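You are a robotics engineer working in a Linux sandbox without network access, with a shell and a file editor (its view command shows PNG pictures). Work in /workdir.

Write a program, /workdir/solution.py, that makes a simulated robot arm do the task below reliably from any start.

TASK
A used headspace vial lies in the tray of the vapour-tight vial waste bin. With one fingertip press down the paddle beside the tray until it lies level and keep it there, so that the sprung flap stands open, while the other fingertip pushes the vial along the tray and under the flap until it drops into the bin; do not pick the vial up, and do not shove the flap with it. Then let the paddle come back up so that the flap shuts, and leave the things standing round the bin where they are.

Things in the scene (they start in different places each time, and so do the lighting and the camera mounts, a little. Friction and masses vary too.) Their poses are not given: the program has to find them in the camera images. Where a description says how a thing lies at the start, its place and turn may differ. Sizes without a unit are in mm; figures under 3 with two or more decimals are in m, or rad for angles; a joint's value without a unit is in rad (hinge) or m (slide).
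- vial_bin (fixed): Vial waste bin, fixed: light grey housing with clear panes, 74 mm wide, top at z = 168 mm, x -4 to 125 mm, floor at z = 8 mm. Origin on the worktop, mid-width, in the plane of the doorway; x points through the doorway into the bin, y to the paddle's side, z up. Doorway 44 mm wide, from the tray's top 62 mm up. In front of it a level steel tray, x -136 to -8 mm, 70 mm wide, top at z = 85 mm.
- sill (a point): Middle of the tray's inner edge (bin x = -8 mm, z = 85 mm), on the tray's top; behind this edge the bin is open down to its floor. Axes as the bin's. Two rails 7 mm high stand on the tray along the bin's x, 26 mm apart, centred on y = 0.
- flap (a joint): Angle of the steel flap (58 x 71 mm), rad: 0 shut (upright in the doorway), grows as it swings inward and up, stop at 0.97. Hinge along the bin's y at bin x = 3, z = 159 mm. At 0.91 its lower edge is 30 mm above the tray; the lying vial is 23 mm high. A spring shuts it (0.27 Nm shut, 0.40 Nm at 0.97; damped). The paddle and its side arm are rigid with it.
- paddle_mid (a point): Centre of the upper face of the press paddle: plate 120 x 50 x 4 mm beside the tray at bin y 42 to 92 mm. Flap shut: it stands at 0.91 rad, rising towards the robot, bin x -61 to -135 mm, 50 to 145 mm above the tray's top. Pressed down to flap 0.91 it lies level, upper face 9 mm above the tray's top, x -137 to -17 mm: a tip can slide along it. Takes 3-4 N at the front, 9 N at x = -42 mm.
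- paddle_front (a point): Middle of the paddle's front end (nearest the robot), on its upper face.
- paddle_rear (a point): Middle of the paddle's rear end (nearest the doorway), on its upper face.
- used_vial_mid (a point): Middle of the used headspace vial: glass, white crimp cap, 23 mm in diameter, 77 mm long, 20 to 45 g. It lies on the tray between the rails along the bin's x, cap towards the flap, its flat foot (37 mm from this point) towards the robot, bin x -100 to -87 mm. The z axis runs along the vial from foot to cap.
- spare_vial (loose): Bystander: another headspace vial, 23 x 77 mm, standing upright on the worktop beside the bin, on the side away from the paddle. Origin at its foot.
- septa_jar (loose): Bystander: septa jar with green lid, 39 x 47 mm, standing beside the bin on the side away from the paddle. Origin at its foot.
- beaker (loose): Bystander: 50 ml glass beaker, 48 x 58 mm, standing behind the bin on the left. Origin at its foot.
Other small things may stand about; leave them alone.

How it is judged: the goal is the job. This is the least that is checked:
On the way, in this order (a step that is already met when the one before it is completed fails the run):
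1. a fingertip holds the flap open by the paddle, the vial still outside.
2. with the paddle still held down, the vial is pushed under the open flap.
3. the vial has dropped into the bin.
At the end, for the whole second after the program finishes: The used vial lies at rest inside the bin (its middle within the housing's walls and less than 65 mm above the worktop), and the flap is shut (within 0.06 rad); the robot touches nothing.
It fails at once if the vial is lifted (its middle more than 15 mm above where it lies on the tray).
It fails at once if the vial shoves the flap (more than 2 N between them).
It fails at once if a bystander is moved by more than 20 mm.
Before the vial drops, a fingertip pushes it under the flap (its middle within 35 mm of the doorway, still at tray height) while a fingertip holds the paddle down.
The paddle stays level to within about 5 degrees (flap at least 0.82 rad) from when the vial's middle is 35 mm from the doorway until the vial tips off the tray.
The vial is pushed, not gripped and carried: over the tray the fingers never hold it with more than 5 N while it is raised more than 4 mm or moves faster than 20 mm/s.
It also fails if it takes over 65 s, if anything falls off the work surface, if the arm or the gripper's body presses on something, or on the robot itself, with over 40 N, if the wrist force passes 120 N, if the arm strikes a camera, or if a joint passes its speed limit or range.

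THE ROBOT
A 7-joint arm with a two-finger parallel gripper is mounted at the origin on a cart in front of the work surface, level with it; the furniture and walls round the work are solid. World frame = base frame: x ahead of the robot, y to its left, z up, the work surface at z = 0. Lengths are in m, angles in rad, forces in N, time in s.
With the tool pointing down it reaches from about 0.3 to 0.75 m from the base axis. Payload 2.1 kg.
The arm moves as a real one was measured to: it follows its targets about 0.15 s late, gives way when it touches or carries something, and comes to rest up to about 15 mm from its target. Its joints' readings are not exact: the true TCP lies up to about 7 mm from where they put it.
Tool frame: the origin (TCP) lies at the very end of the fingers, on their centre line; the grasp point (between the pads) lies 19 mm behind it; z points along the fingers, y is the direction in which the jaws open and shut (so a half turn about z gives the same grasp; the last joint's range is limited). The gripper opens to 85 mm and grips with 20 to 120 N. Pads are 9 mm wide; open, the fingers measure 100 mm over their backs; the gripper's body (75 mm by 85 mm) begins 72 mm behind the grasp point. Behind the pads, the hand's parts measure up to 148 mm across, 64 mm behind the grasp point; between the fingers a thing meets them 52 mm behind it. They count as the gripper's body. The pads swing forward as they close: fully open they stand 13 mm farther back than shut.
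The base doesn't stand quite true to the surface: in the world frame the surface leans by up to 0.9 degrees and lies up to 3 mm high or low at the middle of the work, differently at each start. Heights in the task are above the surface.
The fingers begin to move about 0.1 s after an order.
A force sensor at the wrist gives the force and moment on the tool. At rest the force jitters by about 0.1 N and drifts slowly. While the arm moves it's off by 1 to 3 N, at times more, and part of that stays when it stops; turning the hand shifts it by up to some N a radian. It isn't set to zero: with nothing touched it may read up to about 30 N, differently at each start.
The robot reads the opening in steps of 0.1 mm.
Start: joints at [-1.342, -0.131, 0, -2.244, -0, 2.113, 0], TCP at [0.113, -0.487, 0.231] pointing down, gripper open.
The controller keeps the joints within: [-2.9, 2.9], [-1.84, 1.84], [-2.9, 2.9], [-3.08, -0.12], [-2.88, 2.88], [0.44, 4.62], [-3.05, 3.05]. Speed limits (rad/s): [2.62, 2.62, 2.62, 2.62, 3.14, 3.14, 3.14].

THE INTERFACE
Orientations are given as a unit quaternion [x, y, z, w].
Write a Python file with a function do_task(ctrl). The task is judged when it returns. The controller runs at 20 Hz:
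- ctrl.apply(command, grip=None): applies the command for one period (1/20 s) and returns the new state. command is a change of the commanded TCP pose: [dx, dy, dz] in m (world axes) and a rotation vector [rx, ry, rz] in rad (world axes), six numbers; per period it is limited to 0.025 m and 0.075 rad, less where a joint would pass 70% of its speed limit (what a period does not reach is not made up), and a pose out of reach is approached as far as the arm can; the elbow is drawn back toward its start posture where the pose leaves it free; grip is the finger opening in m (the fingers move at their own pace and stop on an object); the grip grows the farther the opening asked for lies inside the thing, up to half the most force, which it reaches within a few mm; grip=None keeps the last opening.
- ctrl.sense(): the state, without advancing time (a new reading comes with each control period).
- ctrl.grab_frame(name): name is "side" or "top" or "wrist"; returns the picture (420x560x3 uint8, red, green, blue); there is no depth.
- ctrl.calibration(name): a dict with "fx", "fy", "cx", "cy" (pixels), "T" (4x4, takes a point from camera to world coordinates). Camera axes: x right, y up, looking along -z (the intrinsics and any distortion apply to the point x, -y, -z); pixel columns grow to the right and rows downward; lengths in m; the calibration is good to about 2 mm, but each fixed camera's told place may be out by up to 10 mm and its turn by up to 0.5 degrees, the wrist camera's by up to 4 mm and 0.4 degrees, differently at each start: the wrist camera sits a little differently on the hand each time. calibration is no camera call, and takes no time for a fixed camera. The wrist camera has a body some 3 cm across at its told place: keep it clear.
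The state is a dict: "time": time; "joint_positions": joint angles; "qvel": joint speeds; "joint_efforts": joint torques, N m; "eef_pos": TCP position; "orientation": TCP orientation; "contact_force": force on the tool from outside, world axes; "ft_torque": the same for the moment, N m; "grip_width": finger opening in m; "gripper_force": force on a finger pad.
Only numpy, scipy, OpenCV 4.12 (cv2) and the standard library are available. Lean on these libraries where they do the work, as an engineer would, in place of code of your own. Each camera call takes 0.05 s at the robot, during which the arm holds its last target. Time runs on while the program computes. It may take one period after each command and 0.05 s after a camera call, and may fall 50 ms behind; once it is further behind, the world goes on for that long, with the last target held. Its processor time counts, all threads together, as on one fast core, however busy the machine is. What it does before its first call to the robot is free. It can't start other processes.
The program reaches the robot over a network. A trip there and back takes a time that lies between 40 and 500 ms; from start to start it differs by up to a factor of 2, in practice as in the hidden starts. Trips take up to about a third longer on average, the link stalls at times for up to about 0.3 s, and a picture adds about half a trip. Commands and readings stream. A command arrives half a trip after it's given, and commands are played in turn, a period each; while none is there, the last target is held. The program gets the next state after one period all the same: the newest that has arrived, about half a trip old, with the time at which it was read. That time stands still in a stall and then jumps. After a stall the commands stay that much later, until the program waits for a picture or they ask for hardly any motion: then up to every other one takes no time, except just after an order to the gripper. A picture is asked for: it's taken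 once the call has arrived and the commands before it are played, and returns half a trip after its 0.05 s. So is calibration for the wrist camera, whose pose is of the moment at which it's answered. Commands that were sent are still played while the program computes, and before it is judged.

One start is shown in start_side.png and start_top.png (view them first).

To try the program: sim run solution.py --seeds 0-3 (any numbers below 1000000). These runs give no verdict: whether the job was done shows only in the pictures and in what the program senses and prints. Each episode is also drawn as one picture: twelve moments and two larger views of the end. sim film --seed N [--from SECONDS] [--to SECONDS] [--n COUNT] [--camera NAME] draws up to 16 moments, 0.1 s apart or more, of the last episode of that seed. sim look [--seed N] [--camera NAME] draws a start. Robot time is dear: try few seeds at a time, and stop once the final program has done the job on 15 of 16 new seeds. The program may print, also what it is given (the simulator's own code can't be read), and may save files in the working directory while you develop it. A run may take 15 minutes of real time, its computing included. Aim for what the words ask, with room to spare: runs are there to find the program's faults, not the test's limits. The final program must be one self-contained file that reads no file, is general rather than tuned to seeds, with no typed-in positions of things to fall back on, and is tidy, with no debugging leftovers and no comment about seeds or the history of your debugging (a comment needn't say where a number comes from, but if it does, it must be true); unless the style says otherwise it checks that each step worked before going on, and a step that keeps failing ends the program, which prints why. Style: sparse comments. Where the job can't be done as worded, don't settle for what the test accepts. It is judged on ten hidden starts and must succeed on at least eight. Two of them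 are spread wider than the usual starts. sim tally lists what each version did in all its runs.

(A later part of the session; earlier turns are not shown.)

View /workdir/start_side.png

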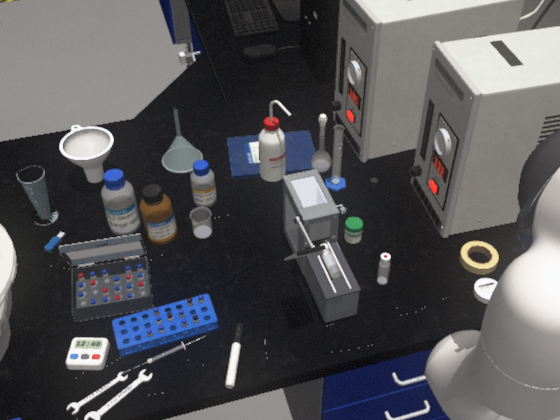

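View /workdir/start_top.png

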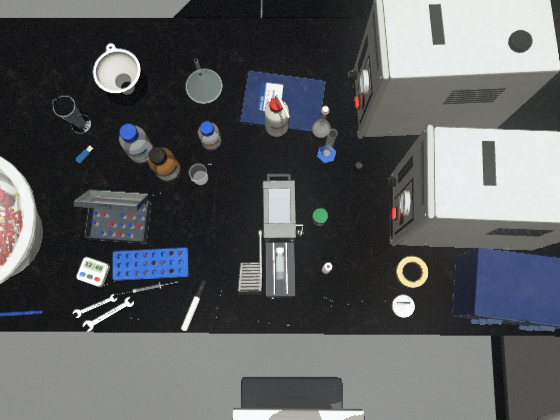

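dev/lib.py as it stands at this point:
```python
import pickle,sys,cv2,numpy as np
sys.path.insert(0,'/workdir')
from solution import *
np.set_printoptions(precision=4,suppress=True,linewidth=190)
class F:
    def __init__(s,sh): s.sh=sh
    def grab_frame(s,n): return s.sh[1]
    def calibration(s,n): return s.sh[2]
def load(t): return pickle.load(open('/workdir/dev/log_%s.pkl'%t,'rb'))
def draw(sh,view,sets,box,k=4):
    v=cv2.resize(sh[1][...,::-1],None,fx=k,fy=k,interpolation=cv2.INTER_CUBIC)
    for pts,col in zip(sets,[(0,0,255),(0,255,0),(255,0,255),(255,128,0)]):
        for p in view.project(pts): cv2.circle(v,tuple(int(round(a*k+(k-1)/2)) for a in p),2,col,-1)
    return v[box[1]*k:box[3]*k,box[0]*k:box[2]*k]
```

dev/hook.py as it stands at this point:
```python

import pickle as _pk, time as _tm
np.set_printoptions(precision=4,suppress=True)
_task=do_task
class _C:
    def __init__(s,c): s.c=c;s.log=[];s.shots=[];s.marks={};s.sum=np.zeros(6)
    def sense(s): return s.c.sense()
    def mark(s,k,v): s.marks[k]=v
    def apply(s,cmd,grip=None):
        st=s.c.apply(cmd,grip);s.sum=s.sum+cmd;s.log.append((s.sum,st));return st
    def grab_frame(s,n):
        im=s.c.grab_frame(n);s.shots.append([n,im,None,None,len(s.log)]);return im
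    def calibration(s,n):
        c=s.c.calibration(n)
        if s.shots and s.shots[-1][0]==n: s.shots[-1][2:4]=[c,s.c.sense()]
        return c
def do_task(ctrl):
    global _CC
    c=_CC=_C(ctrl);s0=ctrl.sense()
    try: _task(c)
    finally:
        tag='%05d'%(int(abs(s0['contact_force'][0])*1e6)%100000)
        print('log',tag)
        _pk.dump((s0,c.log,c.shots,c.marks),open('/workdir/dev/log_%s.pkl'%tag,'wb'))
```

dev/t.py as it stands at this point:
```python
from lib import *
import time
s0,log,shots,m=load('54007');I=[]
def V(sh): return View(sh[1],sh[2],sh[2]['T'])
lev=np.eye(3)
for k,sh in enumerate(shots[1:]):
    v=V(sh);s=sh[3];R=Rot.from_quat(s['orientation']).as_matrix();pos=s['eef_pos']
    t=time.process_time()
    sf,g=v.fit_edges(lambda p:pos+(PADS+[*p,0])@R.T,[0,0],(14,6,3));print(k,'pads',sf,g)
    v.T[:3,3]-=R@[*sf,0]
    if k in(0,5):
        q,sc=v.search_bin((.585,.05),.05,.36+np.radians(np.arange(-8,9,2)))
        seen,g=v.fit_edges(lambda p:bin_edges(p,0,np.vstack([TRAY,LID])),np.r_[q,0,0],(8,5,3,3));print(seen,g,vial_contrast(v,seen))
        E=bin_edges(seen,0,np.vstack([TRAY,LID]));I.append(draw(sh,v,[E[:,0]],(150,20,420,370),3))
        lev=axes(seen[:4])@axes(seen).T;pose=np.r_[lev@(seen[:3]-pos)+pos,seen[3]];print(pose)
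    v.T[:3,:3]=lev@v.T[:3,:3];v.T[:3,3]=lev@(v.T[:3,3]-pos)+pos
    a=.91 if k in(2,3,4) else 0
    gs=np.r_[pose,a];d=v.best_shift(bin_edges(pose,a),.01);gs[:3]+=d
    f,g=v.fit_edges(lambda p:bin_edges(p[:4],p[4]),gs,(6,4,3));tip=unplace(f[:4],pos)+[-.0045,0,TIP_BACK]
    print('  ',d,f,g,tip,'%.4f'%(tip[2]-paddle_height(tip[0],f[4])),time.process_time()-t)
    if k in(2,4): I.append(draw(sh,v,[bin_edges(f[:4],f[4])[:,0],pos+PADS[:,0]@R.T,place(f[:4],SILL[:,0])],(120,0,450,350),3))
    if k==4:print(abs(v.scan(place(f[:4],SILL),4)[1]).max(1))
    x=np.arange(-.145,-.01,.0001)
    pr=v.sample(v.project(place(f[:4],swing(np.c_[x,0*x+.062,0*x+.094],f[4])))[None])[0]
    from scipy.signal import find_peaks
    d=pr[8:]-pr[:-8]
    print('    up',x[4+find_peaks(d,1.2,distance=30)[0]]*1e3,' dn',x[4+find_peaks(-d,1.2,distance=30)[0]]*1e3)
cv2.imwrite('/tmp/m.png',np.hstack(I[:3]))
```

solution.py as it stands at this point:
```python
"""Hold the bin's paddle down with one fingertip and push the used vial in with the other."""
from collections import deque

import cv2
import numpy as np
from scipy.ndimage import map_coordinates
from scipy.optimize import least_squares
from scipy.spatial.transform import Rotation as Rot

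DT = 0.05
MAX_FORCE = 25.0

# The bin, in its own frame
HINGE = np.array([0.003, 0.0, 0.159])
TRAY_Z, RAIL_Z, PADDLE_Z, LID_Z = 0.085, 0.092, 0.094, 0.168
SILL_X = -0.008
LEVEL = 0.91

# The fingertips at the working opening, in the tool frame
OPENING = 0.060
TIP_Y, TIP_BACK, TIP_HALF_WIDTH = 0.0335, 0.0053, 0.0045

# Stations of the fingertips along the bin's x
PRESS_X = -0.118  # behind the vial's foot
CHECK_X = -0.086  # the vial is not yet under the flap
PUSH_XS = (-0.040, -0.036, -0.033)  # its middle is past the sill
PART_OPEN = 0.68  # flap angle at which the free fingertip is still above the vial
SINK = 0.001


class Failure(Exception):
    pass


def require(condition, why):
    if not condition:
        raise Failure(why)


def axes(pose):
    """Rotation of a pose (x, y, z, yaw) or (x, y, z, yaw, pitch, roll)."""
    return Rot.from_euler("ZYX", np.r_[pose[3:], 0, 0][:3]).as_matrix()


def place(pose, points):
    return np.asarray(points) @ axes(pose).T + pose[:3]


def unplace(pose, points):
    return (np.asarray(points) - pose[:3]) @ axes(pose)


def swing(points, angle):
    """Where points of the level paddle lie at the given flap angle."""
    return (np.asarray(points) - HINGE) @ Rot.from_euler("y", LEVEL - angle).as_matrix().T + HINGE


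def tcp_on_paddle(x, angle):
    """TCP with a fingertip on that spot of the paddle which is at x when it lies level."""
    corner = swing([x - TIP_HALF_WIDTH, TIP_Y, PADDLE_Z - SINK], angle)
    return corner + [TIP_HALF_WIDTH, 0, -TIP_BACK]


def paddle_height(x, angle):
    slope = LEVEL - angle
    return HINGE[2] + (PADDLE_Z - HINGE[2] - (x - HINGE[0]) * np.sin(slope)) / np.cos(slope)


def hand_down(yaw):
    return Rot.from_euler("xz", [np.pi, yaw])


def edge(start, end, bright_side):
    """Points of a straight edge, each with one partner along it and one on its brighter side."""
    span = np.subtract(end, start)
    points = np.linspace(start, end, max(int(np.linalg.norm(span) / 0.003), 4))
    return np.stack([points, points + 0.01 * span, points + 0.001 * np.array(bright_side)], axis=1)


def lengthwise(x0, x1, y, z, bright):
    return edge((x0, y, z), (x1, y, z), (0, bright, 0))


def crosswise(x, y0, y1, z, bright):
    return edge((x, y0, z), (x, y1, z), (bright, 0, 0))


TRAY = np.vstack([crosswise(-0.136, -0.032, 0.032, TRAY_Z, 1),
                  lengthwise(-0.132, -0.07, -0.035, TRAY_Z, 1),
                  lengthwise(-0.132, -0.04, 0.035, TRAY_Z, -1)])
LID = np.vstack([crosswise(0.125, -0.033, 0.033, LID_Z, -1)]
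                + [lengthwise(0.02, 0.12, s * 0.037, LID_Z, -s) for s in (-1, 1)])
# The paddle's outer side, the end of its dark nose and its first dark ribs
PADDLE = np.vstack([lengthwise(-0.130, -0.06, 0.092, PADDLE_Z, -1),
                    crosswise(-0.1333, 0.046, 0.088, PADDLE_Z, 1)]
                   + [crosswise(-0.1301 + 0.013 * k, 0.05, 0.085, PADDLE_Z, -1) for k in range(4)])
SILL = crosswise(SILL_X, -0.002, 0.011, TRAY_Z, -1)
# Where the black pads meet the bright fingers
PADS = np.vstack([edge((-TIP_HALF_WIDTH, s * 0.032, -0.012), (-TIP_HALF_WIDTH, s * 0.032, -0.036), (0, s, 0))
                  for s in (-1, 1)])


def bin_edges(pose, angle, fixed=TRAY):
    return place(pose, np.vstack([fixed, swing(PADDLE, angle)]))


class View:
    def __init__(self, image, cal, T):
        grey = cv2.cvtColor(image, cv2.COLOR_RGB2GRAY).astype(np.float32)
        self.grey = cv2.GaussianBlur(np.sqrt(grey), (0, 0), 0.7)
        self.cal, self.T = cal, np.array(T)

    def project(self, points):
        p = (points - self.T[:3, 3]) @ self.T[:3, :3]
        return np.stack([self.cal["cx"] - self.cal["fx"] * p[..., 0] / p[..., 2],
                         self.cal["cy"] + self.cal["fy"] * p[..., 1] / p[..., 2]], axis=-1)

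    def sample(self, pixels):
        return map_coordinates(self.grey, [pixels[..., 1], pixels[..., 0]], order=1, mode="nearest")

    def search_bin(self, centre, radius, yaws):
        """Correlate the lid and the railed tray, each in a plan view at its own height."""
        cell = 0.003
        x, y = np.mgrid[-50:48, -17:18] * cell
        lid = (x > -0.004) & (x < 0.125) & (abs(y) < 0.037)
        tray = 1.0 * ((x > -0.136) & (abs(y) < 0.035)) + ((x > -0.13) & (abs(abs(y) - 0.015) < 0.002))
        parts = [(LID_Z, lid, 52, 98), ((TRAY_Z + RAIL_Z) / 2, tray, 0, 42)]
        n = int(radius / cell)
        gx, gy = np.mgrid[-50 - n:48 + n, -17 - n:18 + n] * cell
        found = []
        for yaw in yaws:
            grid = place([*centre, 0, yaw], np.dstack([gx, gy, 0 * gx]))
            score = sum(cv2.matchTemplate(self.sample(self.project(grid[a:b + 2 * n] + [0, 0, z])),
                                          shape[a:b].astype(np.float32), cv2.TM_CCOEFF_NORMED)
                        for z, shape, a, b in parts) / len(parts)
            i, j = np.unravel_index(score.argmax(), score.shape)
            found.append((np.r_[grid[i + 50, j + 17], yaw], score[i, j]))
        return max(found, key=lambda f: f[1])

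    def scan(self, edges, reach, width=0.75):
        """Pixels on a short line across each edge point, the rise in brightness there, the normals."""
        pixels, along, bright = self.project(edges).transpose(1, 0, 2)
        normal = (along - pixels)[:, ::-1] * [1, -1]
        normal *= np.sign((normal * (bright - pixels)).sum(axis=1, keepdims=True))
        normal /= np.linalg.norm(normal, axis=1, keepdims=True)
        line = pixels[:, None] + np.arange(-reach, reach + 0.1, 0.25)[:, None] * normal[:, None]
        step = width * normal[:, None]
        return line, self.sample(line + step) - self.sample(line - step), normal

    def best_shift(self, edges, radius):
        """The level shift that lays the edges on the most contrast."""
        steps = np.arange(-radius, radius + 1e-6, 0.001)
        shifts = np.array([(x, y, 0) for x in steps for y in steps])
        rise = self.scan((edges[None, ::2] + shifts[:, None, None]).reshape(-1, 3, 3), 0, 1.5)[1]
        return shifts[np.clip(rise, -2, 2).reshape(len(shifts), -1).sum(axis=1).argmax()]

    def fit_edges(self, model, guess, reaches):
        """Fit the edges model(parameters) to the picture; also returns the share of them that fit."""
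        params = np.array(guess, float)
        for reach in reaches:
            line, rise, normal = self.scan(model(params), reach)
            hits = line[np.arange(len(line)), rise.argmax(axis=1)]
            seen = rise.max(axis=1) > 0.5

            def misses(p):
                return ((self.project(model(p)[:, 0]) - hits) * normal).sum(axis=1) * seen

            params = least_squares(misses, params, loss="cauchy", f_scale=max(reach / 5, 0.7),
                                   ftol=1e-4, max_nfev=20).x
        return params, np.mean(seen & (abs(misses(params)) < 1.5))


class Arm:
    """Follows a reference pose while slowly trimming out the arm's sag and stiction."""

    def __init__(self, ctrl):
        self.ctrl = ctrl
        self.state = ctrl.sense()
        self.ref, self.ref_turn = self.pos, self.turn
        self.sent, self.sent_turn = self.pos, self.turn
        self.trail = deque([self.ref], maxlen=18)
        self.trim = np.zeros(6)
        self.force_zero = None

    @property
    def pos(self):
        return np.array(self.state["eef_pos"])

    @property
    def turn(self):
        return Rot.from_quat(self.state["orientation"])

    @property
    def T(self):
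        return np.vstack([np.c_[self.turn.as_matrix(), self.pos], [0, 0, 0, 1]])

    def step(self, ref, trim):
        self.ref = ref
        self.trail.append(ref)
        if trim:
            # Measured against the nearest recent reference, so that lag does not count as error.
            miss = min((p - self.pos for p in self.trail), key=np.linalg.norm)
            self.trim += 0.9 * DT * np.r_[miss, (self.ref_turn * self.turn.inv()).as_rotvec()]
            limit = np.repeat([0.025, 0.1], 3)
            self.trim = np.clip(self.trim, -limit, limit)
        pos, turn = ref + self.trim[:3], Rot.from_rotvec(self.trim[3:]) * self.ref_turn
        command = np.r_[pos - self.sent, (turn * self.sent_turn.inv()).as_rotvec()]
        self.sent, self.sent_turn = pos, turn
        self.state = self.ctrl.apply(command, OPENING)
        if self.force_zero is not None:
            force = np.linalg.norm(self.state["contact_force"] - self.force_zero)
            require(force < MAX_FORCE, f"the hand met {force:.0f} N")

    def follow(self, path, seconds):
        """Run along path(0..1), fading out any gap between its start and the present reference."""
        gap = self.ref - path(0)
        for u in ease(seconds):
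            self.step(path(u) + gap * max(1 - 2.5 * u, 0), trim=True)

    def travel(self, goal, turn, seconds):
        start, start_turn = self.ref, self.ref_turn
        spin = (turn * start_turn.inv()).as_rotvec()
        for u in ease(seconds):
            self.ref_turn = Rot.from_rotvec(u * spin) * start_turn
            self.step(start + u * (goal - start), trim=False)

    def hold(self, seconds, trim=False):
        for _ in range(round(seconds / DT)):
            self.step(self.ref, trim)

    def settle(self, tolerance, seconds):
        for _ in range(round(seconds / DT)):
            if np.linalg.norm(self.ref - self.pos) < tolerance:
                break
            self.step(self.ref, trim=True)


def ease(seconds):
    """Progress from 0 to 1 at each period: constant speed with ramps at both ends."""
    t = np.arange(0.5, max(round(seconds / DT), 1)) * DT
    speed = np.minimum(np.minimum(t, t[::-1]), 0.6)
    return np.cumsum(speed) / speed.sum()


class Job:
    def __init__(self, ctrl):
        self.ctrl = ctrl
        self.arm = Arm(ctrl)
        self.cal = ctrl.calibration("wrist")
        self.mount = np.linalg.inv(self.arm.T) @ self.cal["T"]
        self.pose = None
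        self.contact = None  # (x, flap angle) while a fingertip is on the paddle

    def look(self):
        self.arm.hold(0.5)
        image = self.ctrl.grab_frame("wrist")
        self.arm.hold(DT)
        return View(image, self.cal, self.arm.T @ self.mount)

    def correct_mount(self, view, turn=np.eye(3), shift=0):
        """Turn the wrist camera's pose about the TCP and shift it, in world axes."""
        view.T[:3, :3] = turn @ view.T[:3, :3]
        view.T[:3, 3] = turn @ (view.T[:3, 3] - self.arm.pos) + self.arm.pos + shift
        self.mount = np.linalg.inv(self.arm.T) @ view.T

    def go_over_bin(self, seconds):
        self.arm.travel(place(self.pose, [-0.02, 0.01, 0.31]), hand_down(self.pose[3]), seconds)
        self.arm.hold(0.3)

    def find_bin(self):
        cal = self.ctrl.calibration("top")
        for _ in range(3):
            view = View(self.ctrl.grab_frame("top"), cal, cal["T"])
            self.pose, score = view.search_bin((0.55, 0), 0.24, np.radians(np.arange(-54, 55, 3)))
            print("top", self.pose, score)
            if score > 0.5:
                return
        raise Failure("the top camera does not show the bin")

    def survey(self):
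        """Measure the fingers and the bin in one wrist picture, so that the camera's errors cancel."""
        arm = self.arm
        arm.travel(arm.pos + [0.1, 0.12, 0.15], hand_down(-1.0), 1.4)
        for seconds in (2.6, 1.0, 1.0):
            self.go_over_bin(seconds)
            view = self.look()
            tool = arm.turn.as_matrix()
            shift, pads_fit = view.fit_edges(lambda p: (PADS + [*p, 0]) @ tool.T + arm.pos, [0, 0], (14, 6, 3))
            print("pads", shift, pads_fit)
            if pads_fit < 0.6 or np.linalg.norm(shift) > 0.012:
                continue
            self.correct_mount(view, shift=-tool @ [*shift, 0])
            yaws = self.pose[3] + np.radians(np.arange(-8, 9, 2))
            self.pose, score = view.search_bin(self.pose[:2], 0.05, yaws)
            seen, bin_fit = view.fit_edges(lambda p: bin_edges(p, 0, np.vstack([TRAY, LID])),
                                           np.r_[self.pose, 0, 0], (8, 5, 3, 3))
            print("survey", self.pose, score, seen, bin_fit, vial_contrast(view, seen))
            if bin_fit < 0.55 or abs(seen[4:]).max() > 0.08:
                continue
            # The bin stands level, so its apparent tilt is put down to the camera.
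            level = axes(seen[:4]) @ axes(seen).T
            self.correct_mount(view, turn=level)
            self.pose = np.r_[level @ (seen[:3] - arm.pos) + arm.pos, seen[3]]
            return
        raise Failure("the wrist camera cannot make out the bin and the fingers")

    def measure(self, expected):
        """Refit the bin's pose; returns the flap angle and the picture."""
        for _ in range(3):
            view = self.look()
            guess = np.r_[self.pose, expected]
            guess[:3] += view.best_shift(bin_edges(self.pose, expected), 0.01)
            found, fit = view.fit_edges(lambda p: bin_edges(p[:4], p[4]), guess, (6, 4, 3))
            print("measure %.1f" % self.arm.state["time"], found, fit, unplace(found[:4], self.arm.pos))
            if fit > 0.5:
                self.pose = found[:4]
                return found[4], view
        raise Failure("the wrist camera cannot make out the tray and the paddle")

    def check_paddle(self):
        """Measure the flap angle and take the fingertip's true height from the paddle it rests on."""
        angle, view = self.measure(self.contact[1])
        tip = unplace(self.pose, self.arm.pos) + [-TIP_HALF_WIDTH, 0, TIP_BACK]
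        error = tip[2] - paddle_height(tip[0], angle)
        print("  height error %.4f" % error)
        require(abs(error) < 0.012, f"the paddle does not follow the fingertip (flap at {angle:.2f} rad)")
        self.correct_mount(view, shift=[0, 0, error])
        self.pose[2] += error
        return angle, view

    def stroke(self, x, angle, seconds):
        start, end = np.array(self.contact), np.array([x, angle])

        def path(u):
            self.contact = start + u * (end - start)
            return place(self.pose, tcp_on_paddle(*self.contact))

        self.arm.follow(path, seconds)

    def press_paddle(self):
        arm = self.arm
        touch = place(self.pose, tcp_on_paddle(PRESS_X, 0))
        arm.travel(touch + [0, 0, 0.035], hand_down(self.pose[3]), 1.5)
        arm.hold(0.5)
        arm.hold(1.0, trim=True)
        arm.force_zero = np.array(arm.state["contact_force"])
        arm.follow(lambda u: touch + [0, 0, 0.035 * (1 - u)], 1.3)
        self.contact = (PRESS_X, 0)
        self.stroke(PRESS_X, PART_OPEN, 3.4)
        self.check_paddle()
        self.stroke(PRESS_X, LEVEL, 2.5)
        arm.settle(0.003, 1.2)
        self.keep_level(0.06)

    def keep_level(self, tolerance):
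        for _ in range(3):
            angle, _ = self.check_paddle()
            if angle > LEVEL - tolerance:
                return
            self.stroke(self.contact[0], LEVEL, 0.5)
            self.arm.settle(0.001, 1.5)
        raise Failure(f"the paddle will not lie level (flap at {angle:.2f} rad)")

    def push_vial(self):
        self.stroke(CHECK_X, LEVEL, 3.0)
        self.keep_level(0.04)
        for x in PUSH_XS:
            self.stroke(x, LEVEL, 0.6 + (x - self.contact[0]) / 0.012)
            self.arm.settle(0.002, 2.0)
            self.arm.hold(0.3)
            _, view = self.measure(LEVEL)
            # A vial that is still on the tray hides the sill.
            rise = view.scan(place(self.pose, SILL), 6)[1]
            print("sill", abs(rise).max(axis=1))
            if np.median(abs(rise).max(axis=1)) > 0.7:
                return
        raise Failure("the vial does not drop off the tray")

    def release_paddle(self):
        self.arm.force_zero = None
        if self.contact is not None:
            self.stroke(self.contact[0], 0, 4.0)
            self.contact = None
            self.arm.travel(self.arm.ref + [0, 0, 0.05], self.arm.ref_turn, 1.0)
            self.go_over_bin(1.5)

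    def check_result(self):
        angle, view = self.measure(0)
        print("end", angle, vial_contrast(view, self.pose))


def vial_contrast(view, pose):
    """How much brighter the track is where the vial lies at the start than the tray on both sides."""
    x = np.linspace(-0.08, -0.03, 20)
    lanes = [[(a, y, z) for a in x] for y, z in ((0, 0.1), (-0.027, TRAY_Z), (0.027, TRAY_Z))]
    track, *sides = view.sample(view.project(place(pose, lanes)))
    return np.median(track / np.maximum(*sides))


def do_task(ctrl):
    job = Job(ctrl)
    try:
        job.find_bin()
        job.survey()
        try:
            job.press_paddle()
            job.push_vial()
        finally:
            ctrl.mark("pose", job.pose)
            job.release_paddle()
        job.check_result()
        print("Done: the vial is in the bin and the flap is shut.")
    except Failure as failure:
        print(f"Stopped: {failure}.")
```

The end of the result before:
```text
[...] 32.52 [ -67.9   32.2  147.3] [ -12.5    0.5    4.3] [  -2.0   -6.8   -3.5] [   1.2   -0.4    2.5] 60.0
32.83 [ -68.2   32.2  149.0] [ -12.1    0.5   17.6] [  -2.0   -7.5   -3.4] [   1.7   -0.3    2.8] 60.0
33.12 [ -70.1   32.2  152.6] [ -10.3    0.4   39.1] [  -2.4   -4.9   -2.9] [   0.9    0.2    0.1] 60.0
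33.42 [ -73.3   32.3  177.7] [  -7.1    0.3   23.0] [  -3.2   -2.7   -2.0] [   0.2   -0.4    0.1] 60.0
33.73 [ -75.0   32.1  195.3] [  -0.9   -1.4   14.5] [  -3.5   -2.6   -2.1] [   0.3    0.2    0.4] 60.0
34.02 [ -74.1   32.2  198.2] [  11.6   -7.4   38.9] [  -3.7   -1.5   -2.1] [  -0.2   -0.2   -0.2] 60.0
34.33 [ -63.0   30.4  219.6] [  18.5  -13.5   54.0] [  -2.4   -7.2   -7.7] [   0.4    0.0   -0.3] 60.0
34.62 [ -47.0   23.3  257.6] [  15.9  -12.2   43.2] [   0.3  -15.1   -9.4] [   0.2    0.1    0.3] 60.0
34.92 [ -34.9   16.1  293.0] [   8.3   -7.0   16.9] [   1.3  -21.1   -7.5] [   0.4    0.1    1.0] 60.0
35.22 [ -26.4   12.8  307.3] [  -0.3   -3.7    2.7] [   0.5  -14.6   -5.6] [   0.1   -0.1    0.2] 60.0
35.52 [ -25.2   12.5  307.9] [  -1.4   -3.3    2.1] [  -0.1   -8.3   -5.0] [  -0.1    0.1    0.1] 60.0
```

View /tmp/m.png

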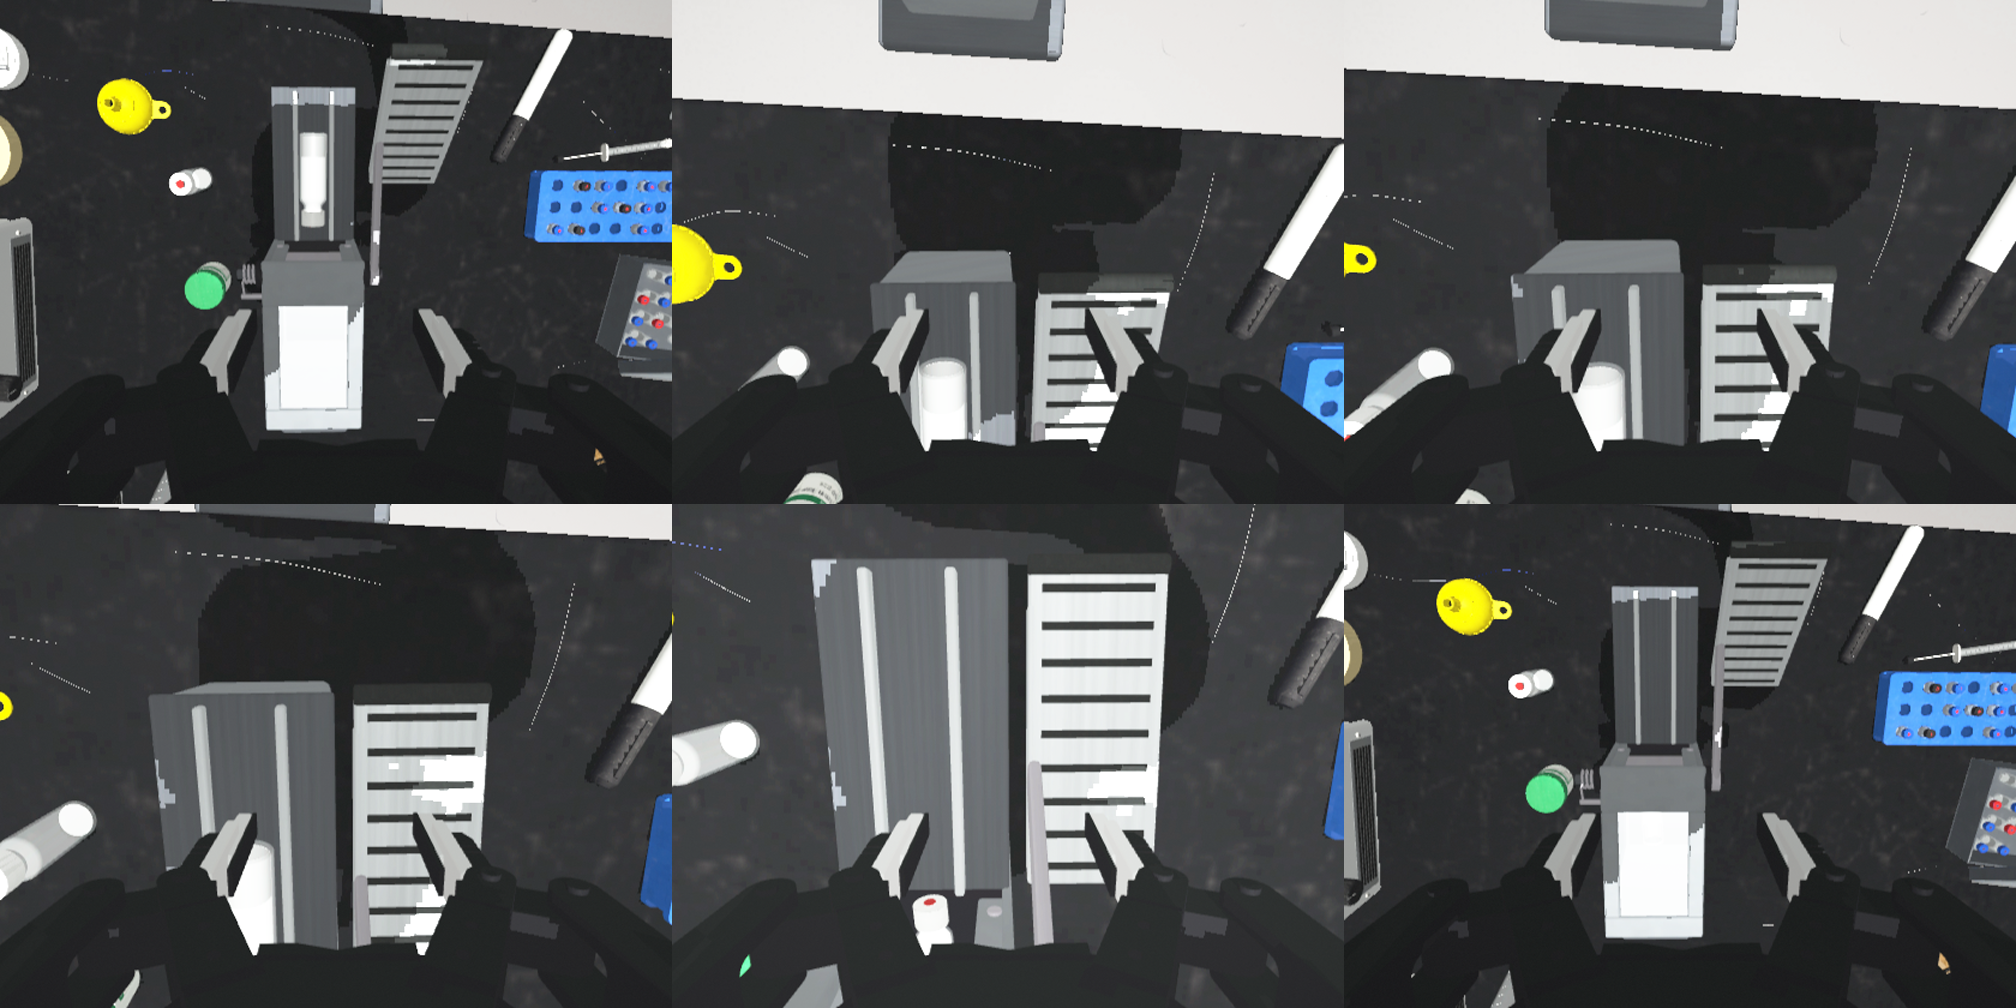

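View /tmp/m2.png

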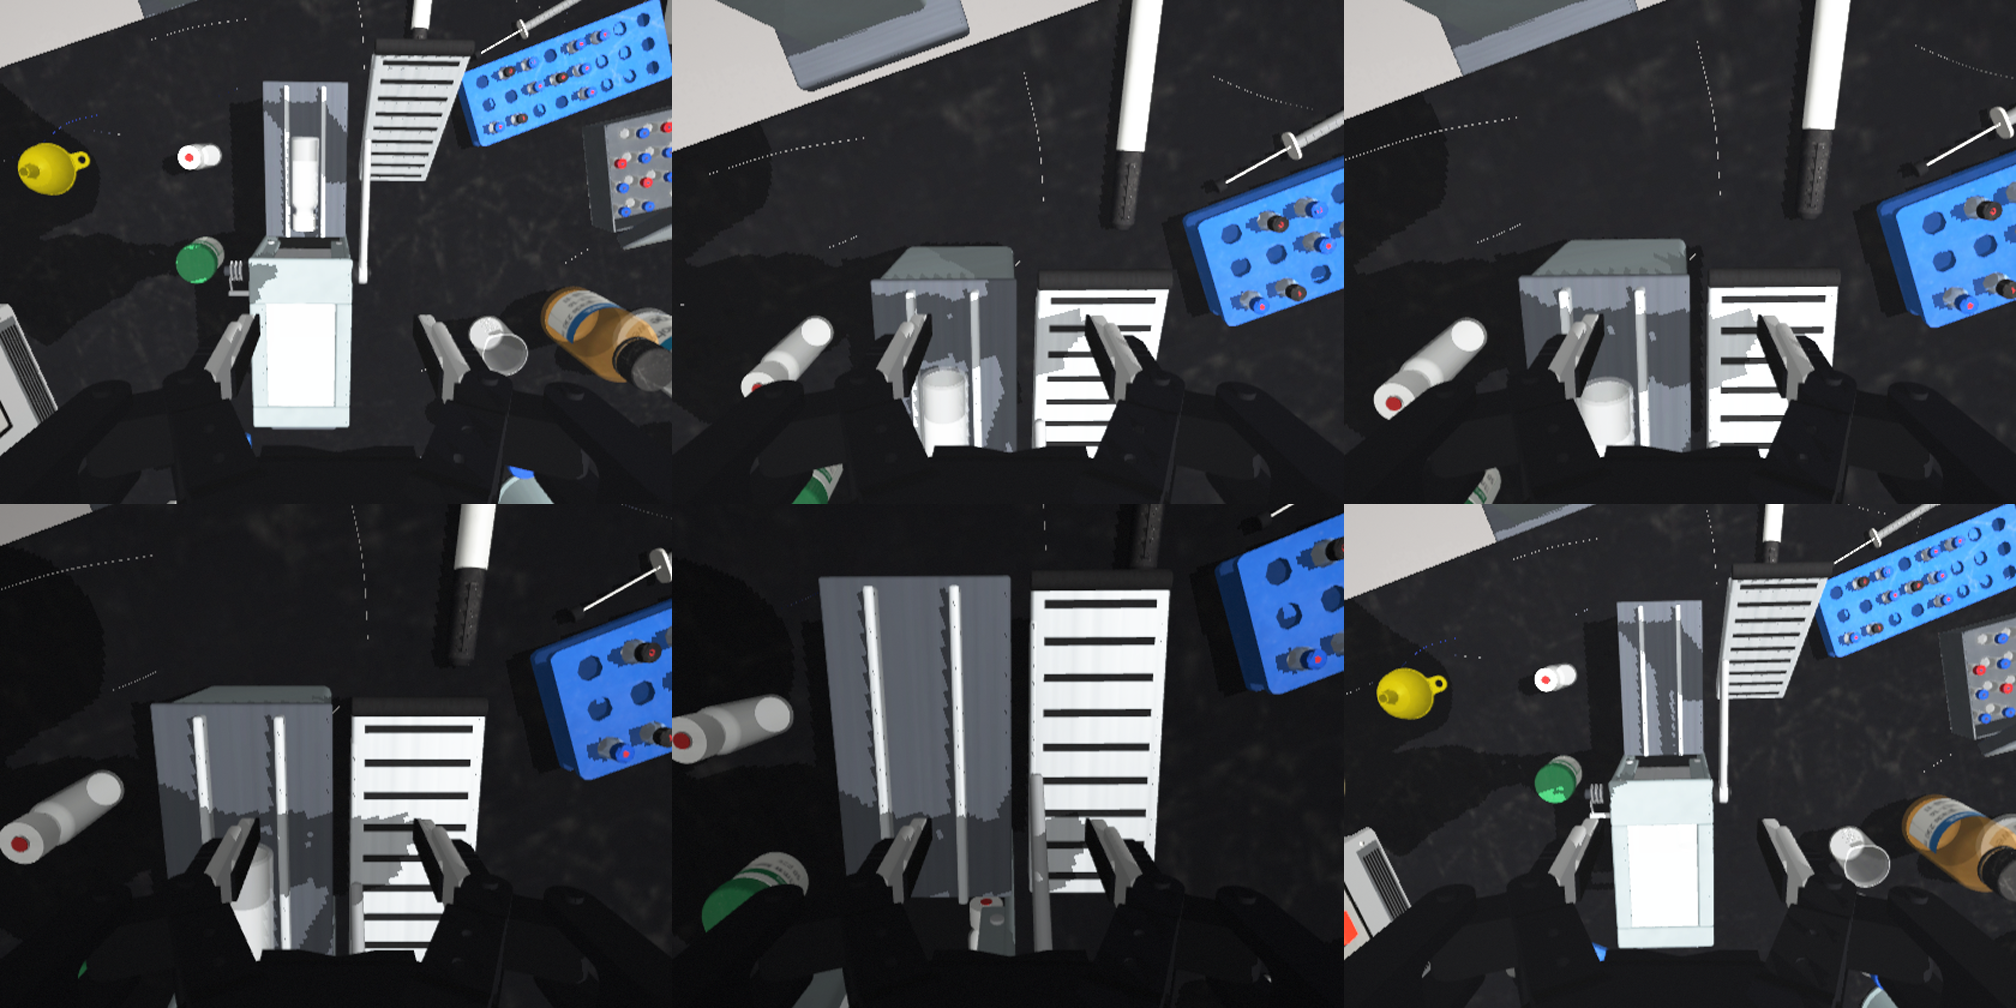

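```bash
cd /workdir; python3 - <<'E'
s=open('solution.py').read()
def rep(a,b):
    global s
    assert s.count(a)==1,a
    s=s.replace(a,b)
rep("MAX_FORCE = 25.0\n","MAX_FORCE = 25.0\nREACH_CENTRE, REACH_RADIUS = (0.55, 0.0), 0.24  # the part of the worktop that is searched\n")
rep("(0.55, 0), 0.24, np","REACH_CENTRE, REACH_RADIUS, np")
rep("PRESS_X = -0.118  # behind the vial's foot\n","TOUCH_X = -0.110  # well inside the paddle's front end\nPRESS_X = -0.117  # behind the vial's foot\n")
rep("SINK = 0.001\n","")
rep("PADDLE_Z - SINK","PADDLE_Z")
rep("touch = place(self.pose, tcp_on_paddle(PRESS_X, 0))","touch = place(self.pose, tcp_on_paddle(TOUCH_X, 0))")
rep("self.contact = (PRESS_X, 0)\n        self.stroke(PRESS_X, PART_OPEN","self.contact = (TOUCH_X, 0)\n        self.stroke(TOUCH_X, PART_OPEN")
rep("PART_OPEN = 0.68 ","PART_OPEN = 0.66 ")
rep('''                  lengthwise(-0.132, -0.04, 0.035, TRAY_Z, -1)])''','''                  lengthwise(-0.132, -0.04, 0.035, TRAY_Z, -1),
                  lengthwise(-0.128, -0.07, -0.017, RAIL_Z - 0.001, 1),
                  lengthwise(-0.128, -0.104, 0.013, RAIL_Z - 0.001, 1)])''')
rep('''    def measure(self, expected):''','''    def in_sight(self, view, edges):
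        """Which edge points the hand does not hide, judged where their rays pass the fingertips."""
        camera = self.mount[:3, 3]
        rays = (edges[:, 0] - view.T[:3, 3]) @ self.arm.T[:3, :3]
        x, y, _ = (camera + rays * (-TIP_BACK - camera[2]) / rays[:, 2:]).T
        finger = (x > -0.007) & (abs(y) > 0.028) & (abs(y) < 0.045 + x)
        return ~finger & (x < 0.05)

    def measure(self, expected):''')
rep('''            guess[:3] += view.best_shift(bin_edges(self.pose, expected), 0.01)
            found, fit = view.fit_edges(lambda p: bin_edges(p[:4], p[4]), guess, (6, 4, 3))
''','''            guess[:3] += view.best_shift(bin_edges(self.pose, expected), 0.01)
            shown = self.in_sight(view, bin_edges(guess[:4], expected))
            found, fit = view.fit_edges(lambda p: bin_edges(p[:4], p[4])[shown], guess, (6, 4, 3))
''')
a=s.index("def vial_contrast");b=s.index("def do_task")
s=s[:a]+s[b:]
rep("class Arm:",'''def vial_score(view, pose):
    """Brightness between the rails: 0 like the bare tray, 1 like the rails, as with the vial there."""
    def lane(y, z):
        return view.sample(view.project(place(pose, np.linspace((-0.08, y, z), (-0.03, y, z), 20))))

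    tray = (lane(-0.027, TRAY_Z) + lane(0.027, TRAY_Z)) / 2
    rails = (lane(-0.015, RAIL_Z) + lane(0.015, RAIL_Z)) / 2
    return np.median((lane(0, 0.1) - tray) / np.maximum(rails - tray, 0.5))


class Arm:''')
s=s.replace("vial_contrast","vial_score")
rep('''            # The bin stands level''','''            require(vial_score(view, seen) > 0.3, "there is no vial in the tray")
            # The bin stands level''')
rep('''        print("end", angle, vial_score(view, self.pose))
''','''        print("end", angle, vial_score(view, self.pose))
        require(abs(angle) < 0.06, f"the flap stays open by {angle:.2f} rad")
        require(vial_score(view, self.pose) < 0.7, "the vial is still in the tray")
''')
rep('''            self.contact = None
            self.arm.travel(self.arm.ref + [0, 0, 0.05], self.arm.ref_turn, 1.0)
            self.go_over_bin(1.5)
''','''            self.contact = None
        self.arm.travel(self.arm.ref + [0, 0, 0.05], self.arm.ref_turn, 1.0)
        self.go_over_bin(1.5)
''')
open('solution.py','w').write(s)
E
cat solution.py dev/hook.py > dev/run.py; sim run dev/run.py --seeds 5-8 | tee /tmp/o
cat > dev/sheet.py <<'E'
import pickle,sys,cv2,numpy as np
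rows=[]
for t in sys.argv[1:]:
    s0,log,shots,m=pickle.load(open('dev/log_%s.pkl'%t,'rb'))
    I=[s[1][20:400,110:450,::-1] for s in shots[1:]][-6:]
    while len(I)<6:I.append(0*I[0])
    rows.append(np.hstack(I))
cv2.imwrite('/tmp/m.png',np.vstack(rows))
E
python3 dev/sheet.py $(grep -oP 'log \K\d+' /tmp/o)
```

View /tmp/m.png

```text
seed 5: ran (40.19 s, 0.29 s of it while the program computed)
  peaks (forces smoothed over 0.04 s; joint_speed as a share of its limit): {'wrist_N': 7.79, 'joint_speed': 0.21}
  printed:
    top [ 0.5878  0.0274  0.     -0.1571] 0.85381746
    pads [-0.0018 -0.0011] 1.0
    survey [ 0.5898  0.021   0.     -0.1571] 0.85859364 [ 0.5923  0.0179 -0.0061 -0.1753 -0.0086 -0.0134] 0.9097744360902256 1.0292964
    measure 14.9 [ 0.5925  0.0263 -0.0039 -0.1652  0.6849] 0.9545454545454546 [-0.1228  0.0333  0.1218]
      height error 0.0050
    measure 19.6 [ 0.5923  0.0266  0.0006 -0.1648  0.8768] 0.984 [-0.1131  0.0337  0.0916]
      height error -0.0011
    measure 23.7 [ 0.5928  0.0264  0.0002 -0.1648  0.9328] 0.98125 [-0.0921  0.0329  0.0869]
      height error 0.0005
    measure 30.8 [ 0.5923  0.0261  0.0013 -0.1643  0.9223] 1.0 [-0.0399  0.0326  0.0882]
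    sill [2.9443 2.9957 3.1928 1.638 ]
    measure 38.6 [ 0.5909  0.0225 -0.0004 -0.1768  0.0128] 1.0 [-0.0268  0.0148  0.3041]
    end 0.012754517191851653 0.0156216
    Done: the vial is in the bin and the flap is shut.
    log 66417
seed 6: ran (39.98 s, 0.12 s of it while the program computed)
  peaks (forces smoothed over 0.04 s; joint_speed as a share of its limit): {'wrist_N': 9.52, 'joint_speed': 0.2}
  printed:
    top [ 0.6122 -0.0397  0.     -0.1047] 0.81528276
    pads [ 0.0014 -0.0014] 1.0
    survey [ 0.6116 -0.0457  0.     -0.1047] 0.8550216 [ 0.6098 -0.048   0.0049 -0.0999  0.0017 -0.0209] 1.0 0.98588824
    measure 14.7 [ 0.611  -0.0379  0.0048 -0.0907  0.6263] 0.9699248120300752 [-0.1225  0.0325  0.1235]
      height error -0.0004
    measure 19.4 [ 0.6105 -0.0374  0.0037 -0.09    0.8662] 0.9924242424242424 [-0.1117  0.0328  0.0932]
      height error -0.0006
    measure 23.4 [ 0.6109 -0.0379  0.0036 -0.0902  0.9415] 0.91875 [-0.0926  0.037   0.086 ]
      height error 0.0005
    measure 30.6 [ 0.6102 -0.0387  0.0042 -0.0928  0.9112] 1.0 [-0.04    0.0333  0.0887]
    sill [1.7629 1.7545 1.669  1.7014]
    measure 38.4 [ 0.6105 -0.0415  0.0037 -0.1036  0.0033] 1.0 [-0.0276  0.0137  0.3028]
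    end 0.0032865601331020728 0.14835861
    Done: the vial is in the bin and the flap is shut.
    log 72820
seed 7: ran (24.86 s, 0.17 s of it while the program computed)
  peaks (forces smoothed over 0.04 s; joint_speed as a share of its limit): {'wrist_N': 5.9, 'joint_speed': 0.19}
  printed:
    top [ 0.4867  0.1208  0.     -0.2094] 0.9029002
    pads [0.0013 0.0009] 1.0
    survey [ 0.4907  0.1107  0.     -0.2094] 0.72021455 [ 0.4831  0.1205  0.0035 -0.1895  0.0539  0.0509] 0.8609022556390977 1.9648681
    measure 14.7 [ 0.4874  0.0981 -0.0038 -0.2054  0.5027] 0.4027777777777778 [-0.1153  0.0385  0.1343]
    measure 15.6 [ 0.4878  0.098  -0.0042 -0.2045  0.5061] 0.3958333333333333 [-0.1157  0.0386  0.1347]
    measure 16.6 [ 0.4878  0.098  -0.0041 -0.2047  0.5085] 0.4027777777777778 [-0.1157  0.0386  0.1347]
    Stopped: the wrist camera cannot make out the tray and the paddle.
    log 25217
seed 8: ran (39.9 s, 0.15 s of it while the program computed)
  peaks (forces smoothed over 0.04 s; joint_speed as a share of its limit): {'wrist_N': 8.83, 'joint_speed': 0.25}
  printed:
    top [0.5498 0.1595 0.     0.2094] 0.8590529
    pads [0.0021 0.0013] 1.0
    survey [0.5534 0.1571 0.     0.2094] 0.8719648 [ 0.5515  0.1562  0.0009  0.2123 -0.0022 -0.014 ] 0.9699248120300752 1.0040699
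    measure 14.7 [0.5497 0.1633 0.0002 0.2192 0.6376] 0.9694656488549618 [-0.1228  0.0317  0.1245]
      height error 0.0019
    measure 19.3 [0.5493 0.1637 0.0013 0.2202 0.863 ] 0.9682539682539683 [-0.1125  0.0321  0.0932]
      height error -0.0011
    measure 23.3 [0.5499 0.1635 0.0007 0.2196 0.9407] 0.9006211180124224 [-0.0921  0.0365  0.0862]
      height error 0.0006
    measure 30.6 [0.5495 0.1629 0.0015 0.2187 0.9228] 0.9662921348314607 [-0.0401  0.0332  0.0884]
    sill [2.0335 1.9852 2.9187 3.2064]
    measure 38.4 [0.5501 0.1601 0.0017 0.2093 0.0031] 0.9887640449438202 [-0.0264  0.0148  0.302 ]
    end 0.0031243919102886862 -0.018096391
    Done: the vial is in the bin and the flap is shut.
    log 46220
seed 5 drawn, picture: /workdir/pics/film_10_5.png
seed 6 drawn, picture: /workdir/pics/film_10_6.png
seed 7 drawn, picture: /workdir/pics/film_10_7.png
seed 8 drawn, picture: /workdir/pics/film_10_8.png
4 run
```

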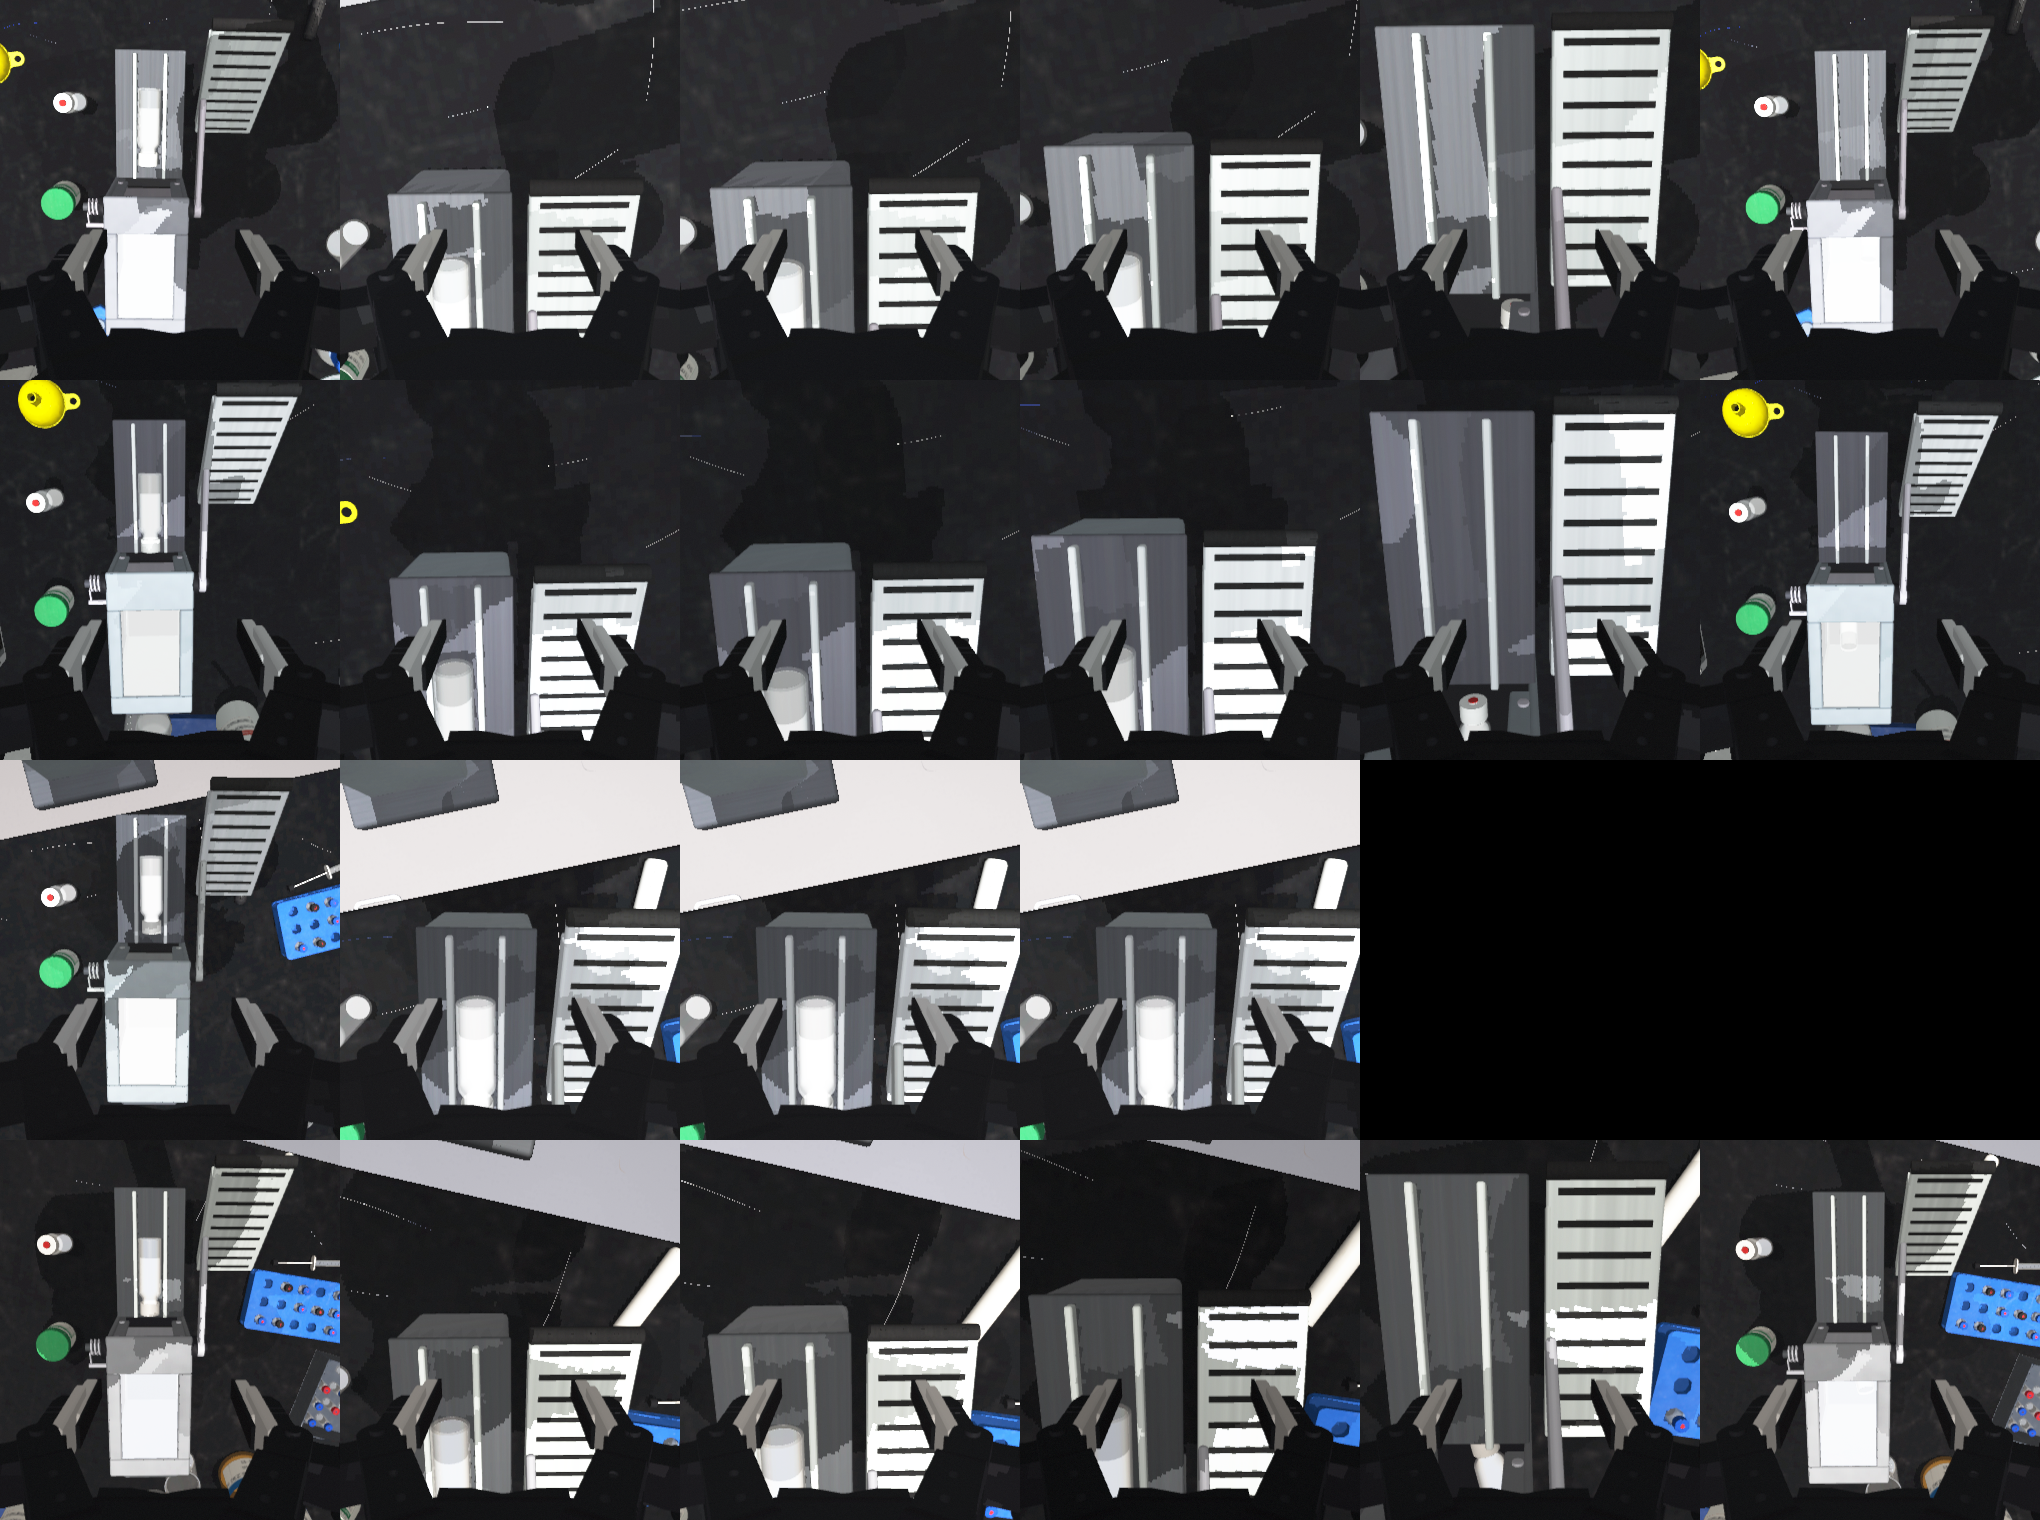

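```bash
cd /workdir; cat > dev/t.py <<'E'
from lib import *
import glob
def wview(shots,log,s0,k,mount):
    st=log[shots[k][4]][1];T=np.eye(4);T[:3,:3]=Rot.from_quat(st['orientation']).as_matrix();T[:3,3]=st['eef_pos']
    return T
import pickle
cal0=pickle.load(open('dev/p0.pkl','rb'))['wrist'][0]
for t in ['25217','72820']:
    s0,log,shots,m=load(t);print(shots[0][2], shots[1][2])
E
python3 dev/t.py
```

```text
None None
None None
```

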